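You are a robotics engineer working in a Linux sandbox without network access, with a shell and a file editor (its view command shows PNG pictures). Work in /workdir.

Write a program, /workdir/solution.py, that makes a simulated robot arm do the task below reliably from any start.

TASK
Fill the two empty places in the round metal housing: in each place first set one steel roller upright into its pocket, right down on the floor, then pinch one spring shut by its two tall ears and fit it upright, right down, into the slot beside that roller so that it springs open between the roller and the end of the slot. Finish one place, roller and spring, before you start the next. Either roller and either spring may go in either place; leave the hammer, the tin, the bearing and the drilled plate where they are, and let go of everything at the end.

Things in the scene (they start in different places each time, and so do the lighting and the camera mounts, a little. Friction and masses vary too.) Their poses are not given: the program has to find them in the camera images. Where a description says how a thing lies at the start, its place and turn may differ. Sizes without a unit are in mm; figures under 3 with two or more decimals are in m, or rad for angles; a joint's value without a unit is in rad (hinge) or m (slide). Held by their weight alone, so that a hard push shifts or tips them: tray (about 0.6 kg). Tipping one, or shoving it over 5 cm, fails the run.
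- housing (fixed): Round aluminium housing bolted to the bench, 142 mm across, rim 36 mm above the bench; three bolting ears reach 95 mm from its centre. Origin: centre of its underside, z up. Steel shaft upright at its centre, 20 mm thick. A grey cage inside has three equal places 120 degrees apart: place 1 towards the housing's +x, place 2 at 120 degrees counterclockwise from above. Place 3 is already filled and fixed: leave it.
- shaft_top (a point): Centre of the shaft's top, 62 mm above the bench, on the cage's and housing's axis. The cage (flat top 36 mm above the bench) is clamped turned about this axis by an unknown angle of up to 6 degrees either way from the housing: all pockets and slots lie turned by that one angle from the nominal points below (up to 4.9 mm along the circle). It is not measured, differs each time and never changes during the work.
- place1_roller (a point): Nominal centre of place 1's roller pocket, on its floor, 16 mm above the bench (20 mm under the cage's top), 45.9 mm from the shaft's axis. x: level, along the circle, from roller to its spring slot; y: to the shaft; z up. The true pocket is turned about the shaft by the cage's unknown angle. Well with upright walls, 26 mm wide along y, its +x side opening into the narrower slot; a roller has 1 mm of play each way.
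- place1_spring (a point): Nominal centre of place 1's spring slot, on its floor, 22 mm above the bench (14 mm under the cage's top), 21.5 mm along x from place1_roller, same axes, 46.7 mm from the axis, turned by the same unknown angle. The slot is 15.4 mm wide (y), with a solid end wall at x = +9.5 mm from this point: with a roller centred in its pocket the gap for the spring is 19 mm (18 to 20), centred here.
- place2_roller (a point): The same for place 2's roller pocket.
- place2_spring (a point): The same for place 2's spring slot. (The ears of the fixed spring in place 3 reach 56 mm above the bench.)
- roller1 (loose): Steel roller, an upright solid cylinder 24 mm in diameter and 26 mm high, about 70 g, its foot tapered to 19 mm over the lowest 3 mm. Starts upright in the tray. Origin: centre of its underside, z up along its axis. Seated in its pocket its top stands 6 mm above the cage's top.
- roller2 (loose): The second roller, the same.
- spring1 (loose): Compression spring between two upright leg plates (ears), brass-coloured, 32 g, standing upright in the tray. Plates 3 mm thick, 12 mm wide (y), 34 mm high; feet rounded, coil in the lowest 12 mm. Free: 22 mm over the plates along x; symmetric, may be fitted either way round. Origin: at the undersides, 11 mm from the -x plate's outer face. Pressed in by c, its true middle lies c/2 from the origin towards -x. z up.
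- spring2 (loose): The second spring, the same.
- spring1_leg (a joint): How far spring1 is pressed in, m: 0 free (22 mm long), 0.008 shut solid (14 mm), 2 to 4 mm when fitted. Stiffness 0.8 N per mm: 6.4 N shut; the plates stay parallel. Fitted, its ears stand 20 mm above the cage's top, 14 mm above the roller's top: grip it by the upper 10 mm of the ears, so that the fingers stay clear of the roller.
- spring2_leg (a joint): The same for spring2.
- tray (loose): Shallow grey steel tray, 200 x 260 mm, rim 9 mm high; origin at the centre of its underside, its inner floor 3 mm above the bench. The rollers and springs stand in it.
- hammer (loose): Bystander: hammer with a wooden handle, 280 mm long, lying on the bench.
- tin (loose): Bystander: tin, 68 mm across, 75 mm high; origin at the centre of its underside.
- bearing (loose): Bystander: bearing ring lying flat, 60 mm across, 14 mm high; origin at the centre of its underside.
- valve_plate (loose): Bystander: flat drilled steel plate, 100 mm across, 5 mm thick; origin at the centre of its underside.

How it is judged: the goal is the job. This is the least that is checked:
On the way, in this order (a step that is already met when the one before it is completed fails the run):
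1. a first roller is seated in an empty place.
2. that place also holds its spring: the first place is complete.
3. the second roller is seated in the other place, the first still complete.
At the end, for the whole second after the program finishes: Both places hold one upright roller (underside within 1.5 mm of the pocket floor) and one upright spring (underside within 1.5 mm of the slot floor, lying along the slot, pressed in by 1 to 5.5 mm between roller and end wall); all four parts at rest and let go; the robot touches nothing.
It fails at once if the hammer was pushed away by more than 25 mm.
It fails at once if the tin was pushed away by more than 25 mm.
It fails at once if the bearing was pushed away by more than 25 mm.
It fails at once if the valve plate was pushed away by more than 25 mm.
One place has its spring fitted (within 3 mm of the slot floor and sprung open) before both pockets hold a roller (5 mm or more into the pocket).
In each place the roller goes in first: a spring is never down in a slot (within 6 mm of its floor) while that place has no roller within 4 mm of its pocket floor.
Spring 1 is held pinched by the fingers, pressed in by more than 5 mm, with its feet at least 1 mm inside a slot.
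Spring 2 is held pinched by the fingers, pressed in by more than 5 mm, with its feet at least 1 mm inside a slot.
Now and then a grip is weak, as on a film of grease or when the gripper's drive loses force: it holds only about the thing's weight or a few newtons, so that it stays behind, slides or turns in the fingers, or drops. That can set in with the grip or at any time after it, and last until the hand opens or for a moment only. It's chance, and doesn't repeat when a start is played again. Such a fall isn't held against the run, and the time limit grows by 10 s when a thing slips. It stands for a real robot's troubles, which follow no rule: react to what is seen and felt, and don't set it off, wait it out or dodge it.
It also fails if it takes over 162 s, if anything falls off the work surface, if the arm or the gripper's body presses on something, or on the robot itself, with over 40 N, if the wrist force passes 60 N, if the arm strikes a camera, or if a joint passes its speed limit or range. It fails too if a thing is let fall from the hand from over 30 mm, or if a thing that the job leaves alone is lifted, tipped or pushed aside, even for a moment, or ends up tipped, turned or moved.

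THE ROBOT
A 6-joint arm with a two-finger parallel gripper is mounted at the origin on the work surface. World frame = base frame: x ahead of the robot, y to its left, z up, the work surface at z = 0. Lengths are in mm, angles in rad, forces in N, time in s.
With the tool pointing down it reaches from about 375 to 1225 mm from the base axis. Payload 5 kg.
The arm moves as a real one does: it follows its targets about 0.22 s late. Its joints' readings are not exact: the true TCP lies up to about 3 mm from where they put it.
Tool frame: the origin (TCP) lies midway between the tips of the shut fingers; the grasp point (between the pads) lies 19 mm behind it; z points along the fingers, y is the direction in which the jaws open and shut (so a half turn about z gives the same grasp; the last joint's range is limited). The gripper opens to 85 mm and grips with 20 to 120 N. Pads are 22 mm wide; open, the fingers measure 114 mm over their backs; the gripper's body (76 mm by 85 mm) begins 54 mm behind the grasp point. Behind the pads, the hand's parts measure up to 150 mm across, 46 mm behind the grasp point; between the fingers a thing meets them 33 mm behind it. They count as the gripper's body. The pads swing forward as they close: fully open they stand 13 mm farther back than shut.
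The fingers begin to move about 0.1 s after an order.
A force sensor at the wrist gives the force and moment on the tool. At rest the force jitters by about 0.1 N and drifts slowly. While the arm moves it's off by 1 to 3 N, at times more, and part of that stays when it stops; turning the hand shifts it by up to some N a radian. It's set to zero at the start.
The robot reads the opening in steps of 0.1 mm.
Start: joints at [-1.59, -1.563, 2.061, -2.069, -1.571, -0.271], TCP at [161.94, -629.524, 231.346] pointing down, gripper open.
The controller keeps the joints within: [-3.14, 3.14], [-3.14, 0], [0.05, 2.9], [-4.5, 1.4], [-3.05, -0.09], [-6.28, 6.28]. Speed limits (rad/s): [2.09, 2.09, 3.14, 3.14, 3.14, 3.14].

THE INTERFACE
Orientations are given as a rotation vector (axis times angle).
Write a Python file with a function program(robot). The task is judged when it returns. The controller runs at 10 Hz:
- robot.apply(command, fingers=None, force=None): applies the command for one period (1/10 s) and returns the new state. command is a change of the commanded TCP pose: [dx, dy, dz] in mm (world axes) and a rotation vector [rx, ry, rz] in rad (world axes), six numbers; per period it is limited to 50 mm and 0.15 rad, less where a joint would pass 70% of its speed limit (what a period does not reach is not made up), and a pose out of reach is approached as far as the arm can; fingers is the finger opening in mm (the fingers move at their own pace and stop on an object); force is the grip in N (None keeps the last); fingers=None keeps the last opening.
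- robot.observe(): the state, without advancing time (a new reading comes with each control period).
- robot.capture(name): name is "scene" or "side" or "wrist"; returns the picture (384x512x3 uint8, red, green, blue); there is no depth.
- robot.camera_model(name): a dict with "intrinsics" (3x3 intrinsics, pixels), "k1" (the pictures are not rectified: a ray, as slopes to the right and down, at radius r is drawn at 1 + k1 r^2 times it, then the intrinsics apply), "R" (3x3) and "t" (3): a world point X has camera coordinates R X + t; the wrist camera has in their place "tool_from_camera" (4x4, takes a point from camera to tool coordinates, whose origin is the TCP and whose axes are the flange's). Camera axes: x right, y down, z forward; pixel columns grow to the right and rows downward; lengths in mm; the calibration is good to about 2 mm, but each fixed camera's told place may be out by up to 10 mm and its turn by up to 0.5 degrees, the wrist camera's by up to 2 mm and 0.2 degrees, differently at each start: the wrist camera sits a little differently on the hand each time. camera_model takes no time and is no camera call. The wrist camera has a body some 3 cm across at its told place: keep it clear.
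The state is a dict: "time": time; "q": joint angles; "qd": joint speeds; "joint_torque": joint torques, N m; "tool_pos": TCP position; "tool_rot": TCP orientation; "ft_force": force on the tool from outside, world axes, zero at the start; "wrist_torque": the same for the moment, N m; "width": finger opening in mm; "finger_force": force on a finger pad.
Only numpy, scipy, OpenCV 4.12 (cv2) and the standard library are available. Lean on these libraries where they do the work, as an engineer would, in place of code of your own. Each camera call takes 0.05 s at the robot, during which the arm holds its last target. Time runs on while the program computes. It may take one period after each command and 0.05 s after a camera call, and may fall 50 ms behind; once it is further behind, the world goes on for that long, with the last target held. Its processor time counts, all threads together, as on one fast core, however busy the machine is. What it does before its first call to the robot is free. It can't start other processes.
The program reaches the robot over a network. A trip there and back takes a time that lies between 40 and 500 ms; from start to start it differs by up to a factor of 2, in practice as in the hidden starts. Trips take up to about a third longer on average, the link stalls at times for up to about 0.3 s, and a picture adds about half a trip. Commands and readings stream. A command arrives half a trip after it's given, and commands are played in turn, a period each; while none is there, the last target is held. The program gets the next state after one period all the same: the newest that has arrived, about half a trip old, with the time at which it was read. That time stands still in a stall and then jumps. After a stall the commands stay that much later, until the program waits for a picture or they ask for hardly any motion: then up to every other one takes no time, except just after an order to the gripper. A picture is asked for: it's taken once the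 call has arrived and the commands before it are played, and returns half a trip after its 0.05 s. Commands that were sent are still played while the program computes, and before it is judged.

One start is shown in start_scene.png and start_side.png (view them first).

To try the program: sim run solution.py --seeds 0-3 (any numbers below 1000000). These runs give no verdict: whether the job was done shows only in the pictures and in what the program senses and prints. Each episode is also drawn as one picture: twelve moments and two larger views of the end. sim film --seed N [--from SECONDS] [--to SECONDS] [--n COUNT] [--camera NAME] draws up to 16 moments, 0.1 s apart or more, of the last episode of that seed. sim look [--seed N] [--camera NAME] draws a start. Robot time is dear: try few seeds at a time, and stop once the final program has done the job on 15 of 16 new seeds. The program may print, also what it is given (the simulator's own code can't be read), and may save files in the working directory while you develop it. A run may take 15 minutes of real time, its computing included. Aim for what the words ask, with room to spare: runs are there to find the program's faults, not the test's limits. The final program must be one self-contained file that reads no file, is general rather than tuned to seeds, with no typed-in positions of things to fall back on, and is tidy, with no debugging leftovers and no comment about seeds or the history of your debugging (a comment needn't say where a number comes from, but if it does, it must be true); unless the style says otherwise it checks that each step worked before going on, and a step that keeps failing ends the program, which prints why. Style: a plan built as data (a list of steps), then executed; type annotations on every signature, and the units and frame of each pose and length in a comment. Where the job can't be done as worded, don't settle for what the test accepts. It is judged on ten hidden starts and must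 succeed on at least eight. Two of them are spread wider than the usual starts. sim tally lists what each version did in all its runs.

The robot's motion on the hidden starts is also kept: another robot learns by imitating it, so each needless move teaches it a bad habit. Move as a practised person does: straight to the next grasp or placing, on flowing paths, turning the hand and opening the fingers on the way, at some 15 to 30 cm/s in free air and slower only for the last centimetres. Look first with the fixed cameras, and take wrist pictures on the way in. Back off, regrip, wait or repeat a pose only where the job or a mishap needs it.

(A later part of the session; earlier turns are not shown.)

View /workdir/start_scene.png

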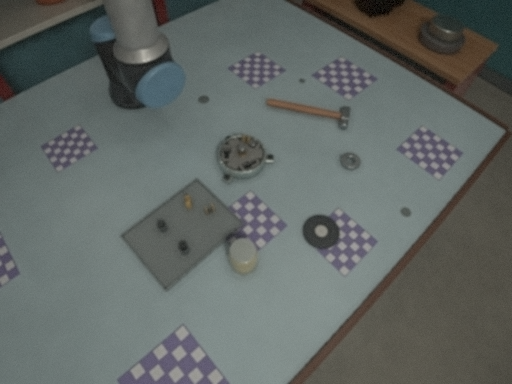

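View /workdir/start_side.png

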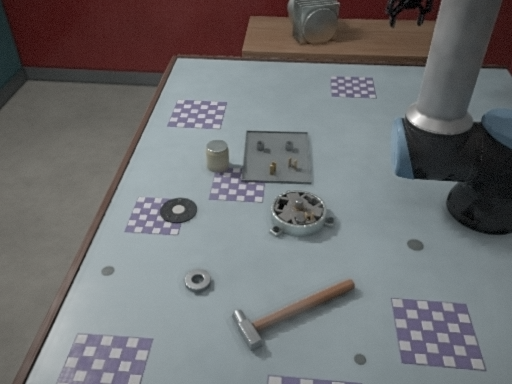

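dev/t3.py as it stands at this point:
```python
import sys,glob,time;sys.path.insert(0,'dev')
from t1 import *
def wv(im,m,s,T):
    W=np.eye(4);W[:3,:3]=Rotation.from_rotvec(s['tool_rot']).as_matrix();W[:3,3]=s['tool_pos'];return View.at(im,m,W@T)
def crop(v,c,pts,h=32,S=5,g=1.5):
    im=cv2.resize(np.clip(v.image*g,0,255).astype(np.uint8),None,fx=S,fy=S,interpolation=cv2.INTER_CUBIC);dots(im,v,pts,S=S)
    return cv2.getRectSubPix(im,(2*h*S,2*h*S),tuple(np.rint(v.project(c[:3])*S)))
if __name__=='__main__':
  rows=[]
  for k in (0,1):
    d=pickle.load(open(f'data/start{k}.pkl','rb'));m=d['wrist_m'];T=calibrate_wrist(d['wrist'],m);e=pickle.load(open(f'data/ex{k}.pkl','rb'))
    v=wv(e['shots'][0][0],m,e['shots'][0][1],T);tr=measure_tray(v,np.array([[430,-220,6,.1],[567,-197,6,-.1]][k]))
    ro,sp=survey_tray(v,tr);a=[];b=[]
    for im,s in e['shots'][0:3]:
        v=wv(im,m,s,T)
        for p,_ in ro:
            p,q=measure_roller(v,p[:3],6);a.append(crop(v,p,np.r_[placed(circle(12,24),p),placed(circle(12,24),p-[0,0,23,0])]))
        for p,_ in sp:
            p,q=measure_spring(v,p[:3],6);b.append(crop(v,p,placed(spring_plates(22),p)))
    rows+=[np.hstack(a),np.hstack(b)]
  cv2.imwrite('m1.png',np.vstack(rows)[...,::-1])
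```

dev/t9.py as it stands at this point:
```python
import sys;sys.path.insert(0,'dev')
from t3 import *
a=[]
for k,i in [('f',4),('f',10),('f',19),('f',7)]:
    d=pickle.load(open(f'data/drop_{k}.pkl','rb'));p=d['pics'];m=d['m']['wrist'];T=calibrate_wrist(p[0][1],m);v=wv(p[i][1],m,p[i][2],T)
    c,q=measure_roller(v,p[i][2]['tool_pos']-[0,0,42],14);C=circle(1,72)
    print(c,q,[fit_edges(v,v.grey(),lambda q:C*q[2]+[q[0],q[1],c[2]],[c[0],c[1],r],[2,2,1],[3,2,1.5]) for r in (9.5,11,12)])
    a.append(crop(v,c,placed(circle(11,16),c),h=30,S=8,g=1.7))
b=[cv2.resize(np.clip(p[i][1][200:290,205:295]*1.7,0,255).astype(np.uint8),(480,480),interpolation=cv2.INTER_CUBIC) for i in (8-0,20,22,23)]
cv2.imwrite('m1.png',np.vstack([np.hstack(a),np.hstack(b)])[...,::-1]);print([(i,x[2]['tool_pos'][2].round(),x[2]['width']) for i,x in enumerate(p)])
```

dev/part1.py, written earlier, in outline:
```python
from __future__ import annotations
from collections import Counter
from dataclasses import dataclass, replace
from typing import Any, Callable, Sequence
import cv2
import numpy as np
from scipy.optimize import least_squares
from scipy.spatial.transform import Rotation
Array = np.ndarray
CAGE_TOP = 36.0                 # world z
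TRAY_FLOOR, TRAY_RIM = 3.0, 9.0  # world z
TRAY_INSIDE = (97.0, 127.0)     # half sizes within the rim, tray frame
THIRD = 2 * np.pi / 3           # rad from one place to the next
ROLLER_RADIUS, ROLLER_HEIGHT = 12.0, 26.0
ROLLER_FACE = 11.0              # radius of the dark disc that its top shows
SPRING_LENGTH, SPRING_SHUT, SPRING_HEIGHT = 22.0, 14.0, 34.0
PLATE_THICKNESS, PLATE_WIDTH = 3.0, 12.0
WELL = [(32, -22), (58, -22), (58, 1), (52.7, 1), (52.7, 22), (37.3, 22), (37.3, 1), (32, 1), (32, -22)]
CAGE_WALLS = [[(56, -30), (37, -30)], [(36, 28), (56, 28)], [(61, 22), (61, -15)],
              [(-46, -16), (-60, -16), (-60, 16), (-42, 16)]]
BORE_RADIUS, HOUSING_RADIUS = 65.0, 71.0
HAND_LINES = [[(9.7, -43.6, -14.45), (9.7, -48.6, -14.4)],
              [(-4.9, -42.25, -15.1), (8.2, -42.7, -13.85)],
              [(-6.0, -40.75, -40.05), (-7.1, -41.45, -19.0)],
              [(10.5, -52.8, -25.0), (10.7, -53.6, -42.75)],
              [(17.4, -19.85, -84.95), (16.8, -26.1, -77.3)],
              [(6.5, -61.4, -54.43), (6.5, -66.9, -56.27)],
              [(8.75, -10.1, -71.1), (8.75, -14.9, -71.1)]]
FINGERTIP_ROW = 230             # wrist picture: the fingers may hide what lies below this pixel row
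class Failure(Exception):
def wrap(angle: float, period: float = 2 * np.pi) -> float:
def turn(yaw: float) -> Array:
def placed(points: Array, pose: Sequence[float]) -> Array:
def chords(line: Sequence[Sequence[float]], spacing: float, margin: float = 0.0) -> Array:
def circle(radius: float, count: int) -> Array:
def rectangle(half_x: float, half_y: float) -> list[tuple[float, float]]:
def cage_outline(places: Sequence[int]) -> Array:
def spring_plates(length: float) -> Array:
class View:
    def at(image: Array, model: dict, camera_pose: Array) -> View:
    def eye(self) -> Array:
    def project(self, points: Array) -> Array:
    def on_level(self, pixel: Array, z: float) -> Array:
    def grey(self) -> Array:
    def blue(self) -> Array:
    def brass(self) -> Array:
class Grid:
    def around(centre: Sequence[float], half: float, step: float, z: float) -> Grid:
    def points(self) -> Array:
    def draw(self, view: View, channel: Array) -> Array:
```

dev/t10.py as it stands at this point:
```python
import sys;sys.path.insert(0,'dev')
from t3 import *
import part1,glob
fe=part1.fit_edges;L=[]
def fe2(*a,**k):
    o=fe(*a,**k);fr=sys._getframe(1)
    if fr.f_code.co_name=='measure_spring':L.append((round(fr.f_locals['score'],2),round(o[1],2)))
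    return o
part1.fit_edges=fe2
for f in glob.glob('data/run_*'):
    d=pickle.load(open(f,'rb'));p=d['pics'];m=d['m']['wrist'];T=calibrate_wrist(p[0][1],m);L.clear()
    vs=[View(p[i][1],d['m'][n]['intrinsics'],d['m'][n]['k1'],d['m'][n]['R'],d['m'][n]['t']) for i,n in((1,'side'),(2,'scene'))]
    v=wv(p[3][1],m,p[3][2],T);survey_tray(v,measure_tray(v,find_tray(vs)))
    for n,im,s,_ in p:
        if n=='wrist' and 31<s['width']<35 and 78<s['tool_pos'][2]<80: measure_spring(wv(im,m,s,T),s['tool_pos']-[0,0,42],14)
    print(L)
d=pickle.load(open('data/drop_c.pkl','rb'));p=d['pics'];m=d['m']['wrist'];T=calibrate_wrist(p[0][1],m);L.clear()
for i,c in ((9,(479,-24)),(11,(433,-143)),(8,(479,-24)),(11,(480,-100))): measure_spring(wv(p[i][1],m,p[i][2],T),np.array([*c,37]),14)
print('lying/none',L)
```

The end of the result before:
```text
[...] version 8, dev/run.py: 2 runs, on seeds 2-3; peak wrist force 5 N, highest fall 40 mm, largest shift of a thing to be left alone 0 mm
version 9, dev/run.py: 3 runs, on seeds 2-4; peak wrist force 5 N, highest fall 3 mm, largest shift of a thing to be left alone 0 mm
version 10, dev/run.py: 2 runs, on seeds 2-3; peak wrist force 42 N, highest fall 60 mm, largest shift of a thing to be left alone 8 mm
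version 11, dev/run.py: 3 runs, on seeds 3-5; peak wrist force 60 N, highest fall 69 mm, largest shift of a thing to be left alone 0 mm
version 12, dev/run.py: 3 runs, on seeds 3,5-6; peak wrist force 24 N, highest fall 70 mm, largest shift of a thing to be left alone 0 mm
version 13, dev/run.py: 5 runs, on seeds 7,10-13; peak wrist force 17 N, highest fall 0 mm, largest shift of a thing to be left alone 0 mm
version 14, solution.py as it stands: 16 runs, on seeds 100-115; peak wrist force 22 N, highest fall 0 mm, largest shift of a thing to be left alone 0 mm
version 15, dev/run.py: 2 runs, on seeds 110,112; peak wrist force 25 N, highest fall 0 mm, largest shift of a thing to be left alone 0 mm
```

```bash
cd /workdir && sed -n 285,375p dev/part2.py; cat dev/t1.py | head -30
```

```text
        """Grips an upright part by its top."""
        kind, arm = step.kind, self.arm
        if not self.loose[kind]:
            return self.missing(f"no {kind.name} is in sight", self.tray)
        index, yaw = self.choose_grasp(kind, step.place)
        part = self.loose[kind].pop(index)
        arm.travel([*part[:2], part[2] + PICK_HOVER, yaw], kind.approach_width)
        self.origin, quality = kind.measure(arm.look(), part[:3], 14.0)
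        if quality < CLEAR_FIT:
            return self.missing(f"the {kind.name} does not stand where it did", part)
        x, y, top, along = self.origin                  # world, mm and rad
        if kind is SPRING:
            yaw += wrap(along + np.pi / 2 - yaw, np.pi)
        arm.glide([Leg([x, y, top + 6, yaw]), Leg([x, y, top - kind.grip_depth, yaw], 30, 0.2)])
        if not arm.grip(kind.held_width - 2, kind.held_width + 2, kind.approach_width):
            return self.missing(f"the {kind.name} could not be gripped", part)
        return None

    def carry(self, step: Step) -> Detour | None:
        """Brings the held part above its well, the closer the better the cage's pose is known."""
        kind, arm = step.kind, self.arm
        hover = FIRST_HOVER if len(self.fitted) == 2 else kind.hover

        def slack() -> bool:
            """A weak grip on a roller is worth turning back for only while it is still over its starting point."""
            close = np.linalg.norm(arm.state["tool_pos"] - self.origin[:3]) < 40
            return self.unpinched(kind) or (close and arm.state["finger_force"] < FIRM_GRIP)

        if arm.travel(self.fitted_hand(step) + [0, 0, hover, 0], stop=lambda: self.lost(kind) or slack()):
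            return None
        return self.slipped_out(step) if self.lost(kind) else Detour(f"the grip on the {kind.name} went slack", RETRY)

    def fit(self, step: Step) -> Detour | None:
        """Lowers the held part into its well until the floor is felt, and lets go."""
        kind, arm = step.kind, self.arm
        view = arm.look()
        self.cage = measure_cage(view, self.cage, [k for k in (0, 1) if (ROLLER, k) not in self.fitted])
        if self.lost(kind):
            return self.slipped_out(step)
        slide, swing = measure_slip(view, kind, arm.pose)
        if self.unpinched(kind) or abs(swing) > 1.2 or not -3.0 < slide < kind.grip_depth:
            return Detour(f"the {kind.name} has shifted in the fingers", RETRY)

        def slipping() -> bool:
            return self.lost(kind) or self.unpinched(kind)

        x, y, z, yaw = self.fitted_hand(step)           # world, mm and rad
        slow = z + kind.grip_depth + 1                  # world z below which fingers that lost the part would strike it
        arm.glide([Leg([x, y, min(arm.pose[2], z + 23), yaw], 40), Leg([x, y, slow, yaw], 25, 0.1),
                   Leg([x, y, z + (slide if slide > 1.0 else 0.0), yaw], 5, 0.3)], lambda: arm.push > BUMP or slipping())
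        touched = arm.feel_down(z - kind.overtravel, 1.0, slipping)
        if self.lost(kind):
            arm.ease_off(8.0)
            return self.slipped_out(step)
        if arm.pose[2] > slow:
            return Detour(f"the {kind.name} did not enter its well", RETRY)
        if kind is SPRING and (self.unpinched(kind) or not touched):
            return Detour("the spring's floor was not felt", REFIT[SPRING])
        return self.let_go(step)

    def let_go(self, step: Step) -> None:
        """Releases a fitted part."""
        self.arm.hold(0.3, step.kind.release_width)
        self.fitted.append((step.kind, step.place))

    def inspect(self, step: Step) -> None:
        """Lifts the hand away and checks that both springs stand sprung open in their slots."""
        self.arm.glide([Leg([*self.arm.pose[:2], TRAVEL_HEIGHT, self.arm.pose[3]])])
        view = self.arm.look()
        for place in (0, 1):
            seat = self.seat(SPRING, place)
            pose, quality = measure_spring(view, seat, 5.0, 20.0)
            if quality < CLEAR_FIT or np.linalg.norm(pose[:2] - seat[:2]) > 3.0:
                raise Failure(f"the spring is not seen in its slot in place {place + 1}")

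    # ---- the actions after a mishap

    def set_down(self, goal: Sequence[float], lowest: float, opening: float, speed: float = 1.8) -> bool:
        """Goes to a hand pose, feels down (mm/s) to world z `lowest` at most and lets go; False if the part was lost."""
        arm = self.arm

        def empty() -> bool:
            return arm.state["width"] < 6.0

        if not arm.travel(goal, stop=empty):
            return False
        arm.settle()
        arm.hold(0.2, until=empty)
        arm.rest_force = arm.state["ft_force"][2]
        arm.feel_down(lowest, speed, empty)
        held = not empty()
import sys,glob,time;sys.path.insert(0,'dev')
from part1 import *
import pickle
np.set_printoptions(precision=2,suppress=True,linewidth=170)
def dots(im,v,pts,c=(255,0,0),S=1):
    for p in v.project(pts.reshape(-1,3)): cv2.circle(im,tuple(np.rint((p+.5)*S-.5).astype(int).tolist()),0 if S<2 else 1,c,-1)
if __name__=='__main__':
  a=[]
  for f in sorted(glob.glob('data/start*')):
    d=pickle.load(open(f,'rb'));t0=time.process_time()
    T=calibrate_wrist(d['wrist'],d['wrist_m']);T0=d['wrist_m']['tool_from_camera'];t1=time.process_time()
    vs=[View(d[n],d[n+'_m']['intrinsics'],d[n+'_m']['k1'],d[n+'_m']['R'],d[n+'_m']['t']) for n in('side','scene')]
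    tr=find_tray(vs);t2=time.process_time();c=find_cage(vs);t3=time.process_time()
    print(T[:3,3]-T0[:3,3],np.degrees(Rotation.from_matrix(T[:3,:3]@T0[:3,:3].T).as_rotvec()),tr,c,np.diff([t0,t1,t2,t3]))
    im=cv2.resize(d['side'],None,fx=2,fy=2,interpolation=cv2.INTER_CUBIC);dots(im,vs[0],placed(chords(rectangle(100,130),20),tr),S=2);dots(im,vs[0],placed(np.array([[45,-9,0],[45,12,0],[0,0,0]])@turn(2*THIRD).T,c),S=2);dots(im,vs[0],placed(circle(70,12),c),S=2)
    x,y=(vs[0].project((tr+c)[:3]/2)*2).astype(int);a.append(im[y-150:y+190,x-150:x+150])
  a+=[a[0]*0]*2
  cv2.imwrite('m1.png',np.vstack([np.hstack(a[i:i+6]) for i in range(0,24,6)])[...,::-1])
```

```bash
cd /workdir && cat > dev/t9.py <<'E'
import sys;sys.path.insert(0,'dev')
from t3 import *
for f in sorted(glob.glob('data/run_*.pkl')):
    d=pickle.load(open(f,'rb'))
    if 'snaps' not in d: continue
    m=d['m']['wrist'];T=calibrate_wrist(d['pics'][0][1],m)
    for a,k,pl,i,st in d['snaps']:
        if i>=len(d['pics']): continue
        n,im,s,_=d['pics'][i]
        v=wv(im,m,s,T)
        if a=='survey':
            tr=measure_tray(v,st['tray']);print(f,'tray z',tr[2].round(2))
        if a!='fit': continue
        kind=ROLLER if k=='roller' else SPRING
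        yaw=Rotation.from_rotvec(s['tool_rot']).as_euler('xyz')[2];top=np.array([*s['tool_pos'],yaw])+[0,0,kind.grip_depth,0]
        out=[]
        feet = np.concatenate([chords([(6.3, y - 1.2, -32), (6.3, y + 1.2, -32)], 0.3) for y in (-5.5, 5.5)])
        L=[(v.grey(),kind.far_edge)]+([(-v.brass(),kind.far_edge),(-v.brass(),feet)] if kind is SPRING else [])
        for ch,e in L:
          for re in ([12,2],[3,2]):
            (mv,),sh=fit_edges(v,ch,lambda p:placed(e+[p[0],0,0],top),[0.],[5.],re);out.append('%5.2f/%.2f'%(mv,sh))
          out.append('|')
        ray=v.eye-placed(kind.far_edge[:,0],top).mean(0)
        print('  ',k,*out,round(np.linalg.norm(ray[:2])/ray[2],2),round(v.K[0,0]/np.linalg.norm(ray),2))
E
python3 dev/t9.py
```

```text
data/run_409597.pkl tray z 8.74
   roller -0.33/1.00 -0.35/1.00 | 0.69 1.7
   spring -0.38/1.00 -0.40/1.00 | -0.16/0.50 -0.16/0.50 | -0.31/1.00 -0.31/1.00 | 0.68 1.76
   roller -0.35/1.00 -0.38/1.00 | 0.69 1.7
   spring  0.24/1.00  0.23/1.00 |  0.53/0.69  0.53/0.69 |  0.10/1.00  0.09/1.00 | 0.68 1.76
data/run_420130.pkl tray z 8.89
   roller  0.09/1.00  0.09/1.00 | 0.69 1.72
   spring  0.25/1.00  0.26/0.94 |  0.24/0.75  0.23/0.75 | -0.28/0.88 -0.27/0.88 | 0.68 1.78
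   roller  0.41/0.24  0.23/0.53 | 0.69 1.72
   spring -0.48/0.00  0.00/0.00 |  0.34/1.00  0.34/1.00 |  0.08/1.00  0.08/1.00 | 0.68 1.78
data/run_424586.pkl tray z 8.9
   roller  0.15/1.00  0.17/1.00 | 0.68 1.73
   spring  0.04/0.88 -0.01/0.75 | -0.03/0.50 -0.04/0.50 | -0.17/1.00 -0.17/1.00 | 0.68 1.78
   roller  0.23/1.00  0.23/1.00 | 0.69 1.73
   spring  0.37/0.81  0.39/0.81 |  0.19/0.81  0.19/0.81 | -0.09/1.00 -0.08/1.00 | 0.68 1.78
data/run_428509.pkl tray z 8.78
   roller  0.09/1.00  0.10/1.00 | 0.69 1.72
   spring -4.60/0.44  0.00/0.00 | -0.07/0.50 -0.11/0.50 | -0.15/1.00 -0.15/1.00 | 0.68 1.77
   roller  0.19/1.00  0.18/1.00 | 0.69 1.72
   spring  0.16/1.00  0.17/1.00 |  0.00/0.00  0.00/0.00 | -0.08/1.00 -0.08/1.00 | 0.68 1.77
data/run_429632.pkl tray z 9.15
   roller -0.82/0.29  0.00/0.00 | 0.67 1.7
   roller -0.10/1.00 -0.10/1.00 | 0.67 1.7
   spring -0.18/0.50 -0.16/0.50 | -0.06/0.94 -0.05/0.94 |  0.00/0.00  0.00/0.00 | 0.66 1.76
   roller -1.70/1.00 -1.67/1.00 | 0.67 1.7
   spring -0.04/1.00 -0.03/1.00 |  0.29/0.94  0.28/0.94 | -0.15/1.00 -0.15/1.00 | 0.66 1.76
data/run_432297.pkl tray z 8.59
   roller -0.17/0.94 -0.16/0.94 | 0.69 1.71
   spring  0.22/0.88  0.26/0.94 |  0.80/0.75  0.81/0.75 |  0.01/1.00  0.01/1.00 | 0.68 1.76
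   roller  0.13/1.00  0.16/1.00 | 0.69 1.71
   spring  0.33/0.94  0.31/1.00 |  0.52/0.69  0.52/0.69 |  0.07/1.00  0.08/1.00 | 0.68 1.76
data/run_434967.pkl tray z 8.63
   roller -3.23/0.00  0.00/0.00 | 0.68 1.72
   roller -0.04/1.00 -0.04/1.00 | 0.68 1.72
   spring  0.01/1.00  0.02/1.00 |  0.00/0.00  0.00/0.00 |  0.29/1.00  0.29/1.00 | 0.67 1.78
   roller -0.25/1.00 -0.23/1.00 | 0.68 1.72
   spring  0.19/0.88  0.24/0.88 |  0.20/0.62  0.20/0.62 |  0.20/0.81  0.20/0.94 | 0.67 1.78
data/run_458177.pkl tray z 8.63
   roller  0.00/1.00  0.03/1.00 | 0.69 1.73
   spring  0.04/1.00  0.08/1.00 |  0.30/0.56  0.32/0.56 | -0.09/1.00 -0.08/1.00 | 0.67 1.78
   roller  0.27/1.00  0.27/1.00 | 0.68 1.73
   spring  0.10/1.00  0.11/1.00 |  0.39/0.88  0.39/0.88 | -0.03/1.00 -0.02/1.00 | 0.67 1.78
data/run_459567.pkl tray z 10.79
   roller -2.23/0.71  0.00/0.00 | 0.7 1.72
   roller  0.02/1.00  0.02/1.00 | 0.7 1.72
   spring  0.25/0.50  0.26/0.50 |  0.18/0.50  0.14/0.50 |  0.04/1.00  0.03/1.00 | 0.69 1.77
   roller  0.32/1.00  0.31/1.00 | 0.7 1.72
   spring  0.44/0.94  0.47/0.94 |  0.38/0.50  0.38/0.50 | -0.02/0.94 -0.02/0.94 | 0.69 1.77
data/run_459934.pkl tray z 8.63
   roller -0.01/1.00 -0.01/1.00 | 0.68 1.72
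   spring  0.00/0.88  0.03/0.88 |  0.02/1.00  0.02/1.00 | -0.03/1.00 -0.03/1.00 | 0.67 1.77
   spring -0.20/0.75 -0.22/0.81 | -0.14/1.00 -0.14/1.00 |  0.28/0.56  0.28/0.69 | 0.67 1.77
   roller  0.00/1.00  0.01/1.00 | 0.68 1.72
   spring  0.12/0.94  0.14/0.94 |  0.31/0.88  0.31/0.88 |  0.22/1.00  0.24/1.00 | 0.67 1.77
   spring  0.32/0.94  0.30/0.94 |  0.58/0.81  0.58/0.81 | -0.02/1.00 -0.02/1.00 | 0.67 1.77
data/run_485795.pkl tray z 8.64
   roller  0.17/1.00  0.15/1.00 | 0.68 1.7
   spring -0.08/0.94 -0.09/0.94 |  0.05/0.50  0.04/0.50 | -0.02/1.00 -0.02/1.00 | 0.68 1.76
   roller -0.17/1.00 -0.15/1.00 | 0.69 1.7
   spring  0.04/1.00  0.05/1.00 |  0.32/0.50  0.32/0.50 |  0.10/1.00  0.10/1.00 | 0.68 1.76
```

```bash
cd /workdir && cat > dev/t10.py <<'E'
import sys;sys.path.insert(0,'dev')
from t3 import *
d=pickle.load(open('data/run_459567.pkl','rb'));m=d['m']['wrist'];T=calibrate_wrist(d['pics'][0][1],m)
a,k,pl,i,st=d['snaps'][0];n,im,s,_=d['pics'][i];v=wv(im,m,s,T);tr=measure_tray(v,st['tray']);print(tr)
I=cv2.resize(np.clip(im*1.3,0,255).astype(np.uint8),None,fx=3,fy=3,interpolation=cv2.INTER_CUBIC);dots(I,v,placed(chords(rectangle(*TRAY_INSIDE),10,5)[:,0],tr),S=3)
cv2.imwrite('m1.png',I[...,::-1])
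import part1
part1.CLEAR_FIT=0
for z in (9,9.9):
  tr[2]=z
  for kind,ps in survey_tray(v,tr).items():
    for p in ps: print(kind.name,p,kind.measure(v,p[:3],3)[1])
E
python3 dev/t10.py
```

View /workdir/m1.png

```text
[ 584.56 -177.56   10.79    0.51]
roller [ 565.53 -117.62   29.      0.  ] 0.9722222222222222
roller [ 565.02 -233.76   29.      0.  ] 0.4722222222222222
spring [ 508.21 -160.91   37.      1.86] 0.8029074867566426
spring [ 598.3  -170.41   37.      3.  ] 0.7814308106899261
roller [ 565.66 -117.99   29.9     0.  ] 0.9583333333333334
roller [ 564.97 -233.87   29.9     0.  ] 0.6944444444444444
spring [ 508.44 -161.25   37.9     1.86] 0.813071608543396
spring [ 598.45 -170.92   37.9     2.99] 0.7853163083394368
```

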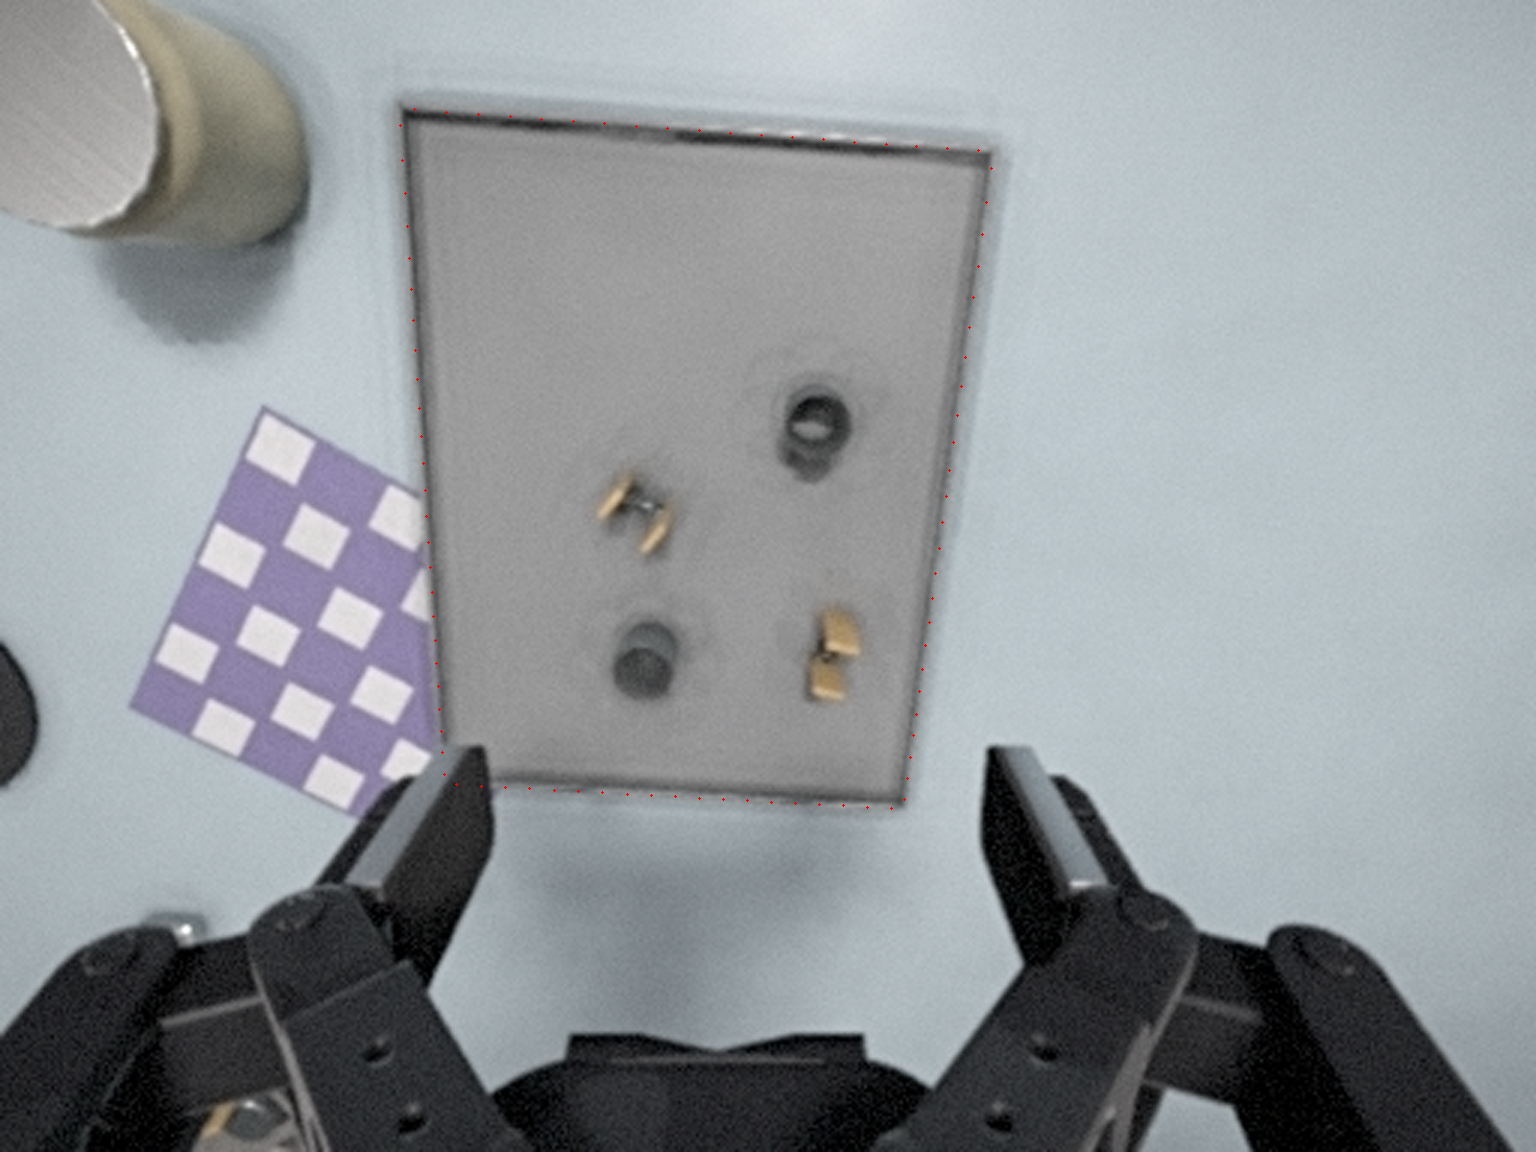

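```bash
cd /workdir && cat > dev/t11.py <<'E'
import sys;sys.path.insert(0,'dev')
from t3 import *
import part1
old=part1.roller_likeness
def new(view,grid):
    grey = grid.draw(view, view.grey())
    roundness = agreement(edge_field(grey), circle(ROLLER_FACE / grid.step, 72))
    n=2*int(4/grid.step)+1
    matt=cv2.morphologyEx(grey,cv2.MORPH_OPEN,np.ones((n,n),np.uint8))
    return roundness - 0.7 * cv2.GaussianBlur(matt, (0, 0), 5.0 / grid.step)
C=[]
for f in sorted(glob.glob('data/run_*.pkl')):
    d=pickle.load(open(f,'rb'))
    if 'snaps' not in d: continue
    m=d['m']['wrist'];T=calibrate_wrist(d['pics'][0][1],m);print(f)
    for a,k,pl,i,st in d['snaps']:
        if i>=len(d['pics']): continue
        n,im,s,_=d['pics'][i];v=wv(im,m,s,T)
        if a=='survey':
            tr=measure_tray(v,st['tray']);tr[2]=9;part1.CLEAR_FIT=0;ps=survey_tray(v,tr)[ROLLER];h=3
        elif a=='pick' and k=='roller' and st['loose']['roller']:
            ps=[min(st['loose']['roller'],key=lambda p:np.linalg.norm(p[:2]-s['tool_pos'][:2]))];h=14
        else: continue
        for p in ps:
            o=[]
            for fn in (old,new):
                part1.roller_likeness=fn;o.append(measure_roller(v,p[:3],h))
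            part1.roller_likeness=old
            print('  ',a,round(o[0][1],2),round(o[1][1],2),(o[1][0]-o[0][0])[:2])
            if o[0][1]<.8: C.append(crop(v,o[0][0],placed(circle(11,24),o[0][0]),h=26))
cv2.imwrite('m1.png',np.hstack(C[:7])[...,::-1])
E
python3 dev/t11.py
```

View /workdir/m1.png

```text
data/run_409597.pkl
   survey 0.82 0.82 [0. 0.]
   survey 0.92 0.92 [0. 0.]
   pick 0.85 0.85 [0. 0.]
   pick 0.93 0.93 [0. 0.]
   pick 0.92 0.92 [0. 0.]
   pick 1.0 1.0 [0. 0.]
data/run_420130.pkl
   survey 0.96 0.96 [0. 0.]
   survey 1.0 1.0 [0. 0.]
   pick 1.0 1.0 [0. 0.]
   pick 0.88 0.88 [0. 0.]
data/run_424586.pkl
   survey 0.83 0.83 [0. 0.]
   survey 0.69 0.69 [0. 0.]
   pick 0.96 0.96 [0. 0.]
   pick 0.72 0.72 [0. 0.]
data/run_428509.pkl
   survey 1.0 1.0 [0. 0.]
   survey 0.67 0.67 [0. 0.]
   pick 0.67 0.67 [0. 0.]
   pick 0.68 0.68 [0. 0.]
   pick 0.78 0.78 [0. 0.]
data/run_429632.pkl
   survey 0.9 0.9 [0. 0.]
   survey 1.0 1.0 [0. 0.]
   pick 0.85 0.85 [0. 0.]
   pick 0.92 0.92 [0. 0.]
   pick 0.93 0.93 [0. 0.]
   pick 0.9 0.9 [0. 0.]
data/run_432297.pkl
   survey 0.9 0.9 [0. 0.]
   survey 0.92 0.92 [0. 0.]
   pick 0.86 0.86 [0. 0.]
   pick 0.75 0.75 [0. 0.]
   pick 0.68 0.68 [0. 0.]
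   pick 0.76 0.76 [0. 0.]
data/run_434967.pkl
   survey 0.83 0.83 [0. 0.]
   survey 0.88 0.88 [0. 0.]
   pick 0.9 0.9 [0. 0.]
   pick 0.97 0.97 [0. 0.]
   pick 0.94 0.94 [0. 0.]
data/run_458177.pkl
   survey 0.97 0.97 [0. 0.]
   survey 0.75 0.75 [0. 0.]
   pick 0.81 0.81 [0. 0.]
   pick 0.65 0.65 [0. 0.]
data/run_459567.pkl
   survey 0.97 0.97 [0. 0.]
   survey 0.47 0.47 [0. 0.]
   pick 0.83 0.83 [0. 0.]
   pick 0.78 0.78 [0. 0.]
   pick 0.75 0.75 [0. 0.]
data/run_459934.pkl
   survey 0.97 0.97 [0. 0.]
   survey 0.88 0.88 [0. 0.]
   pick 0.9 0.9 [0. 0.]
   pick 0.96 0.96 [0. 0.]
data/run_485795.pkl
   survey 0.81 0.81 [0. 0.]
   survey 0.89 0.89 [0. 0.]
   pick 0.79 0.79 [0. 0.]
   pick 0.93 0.93 [0. 0.]
```

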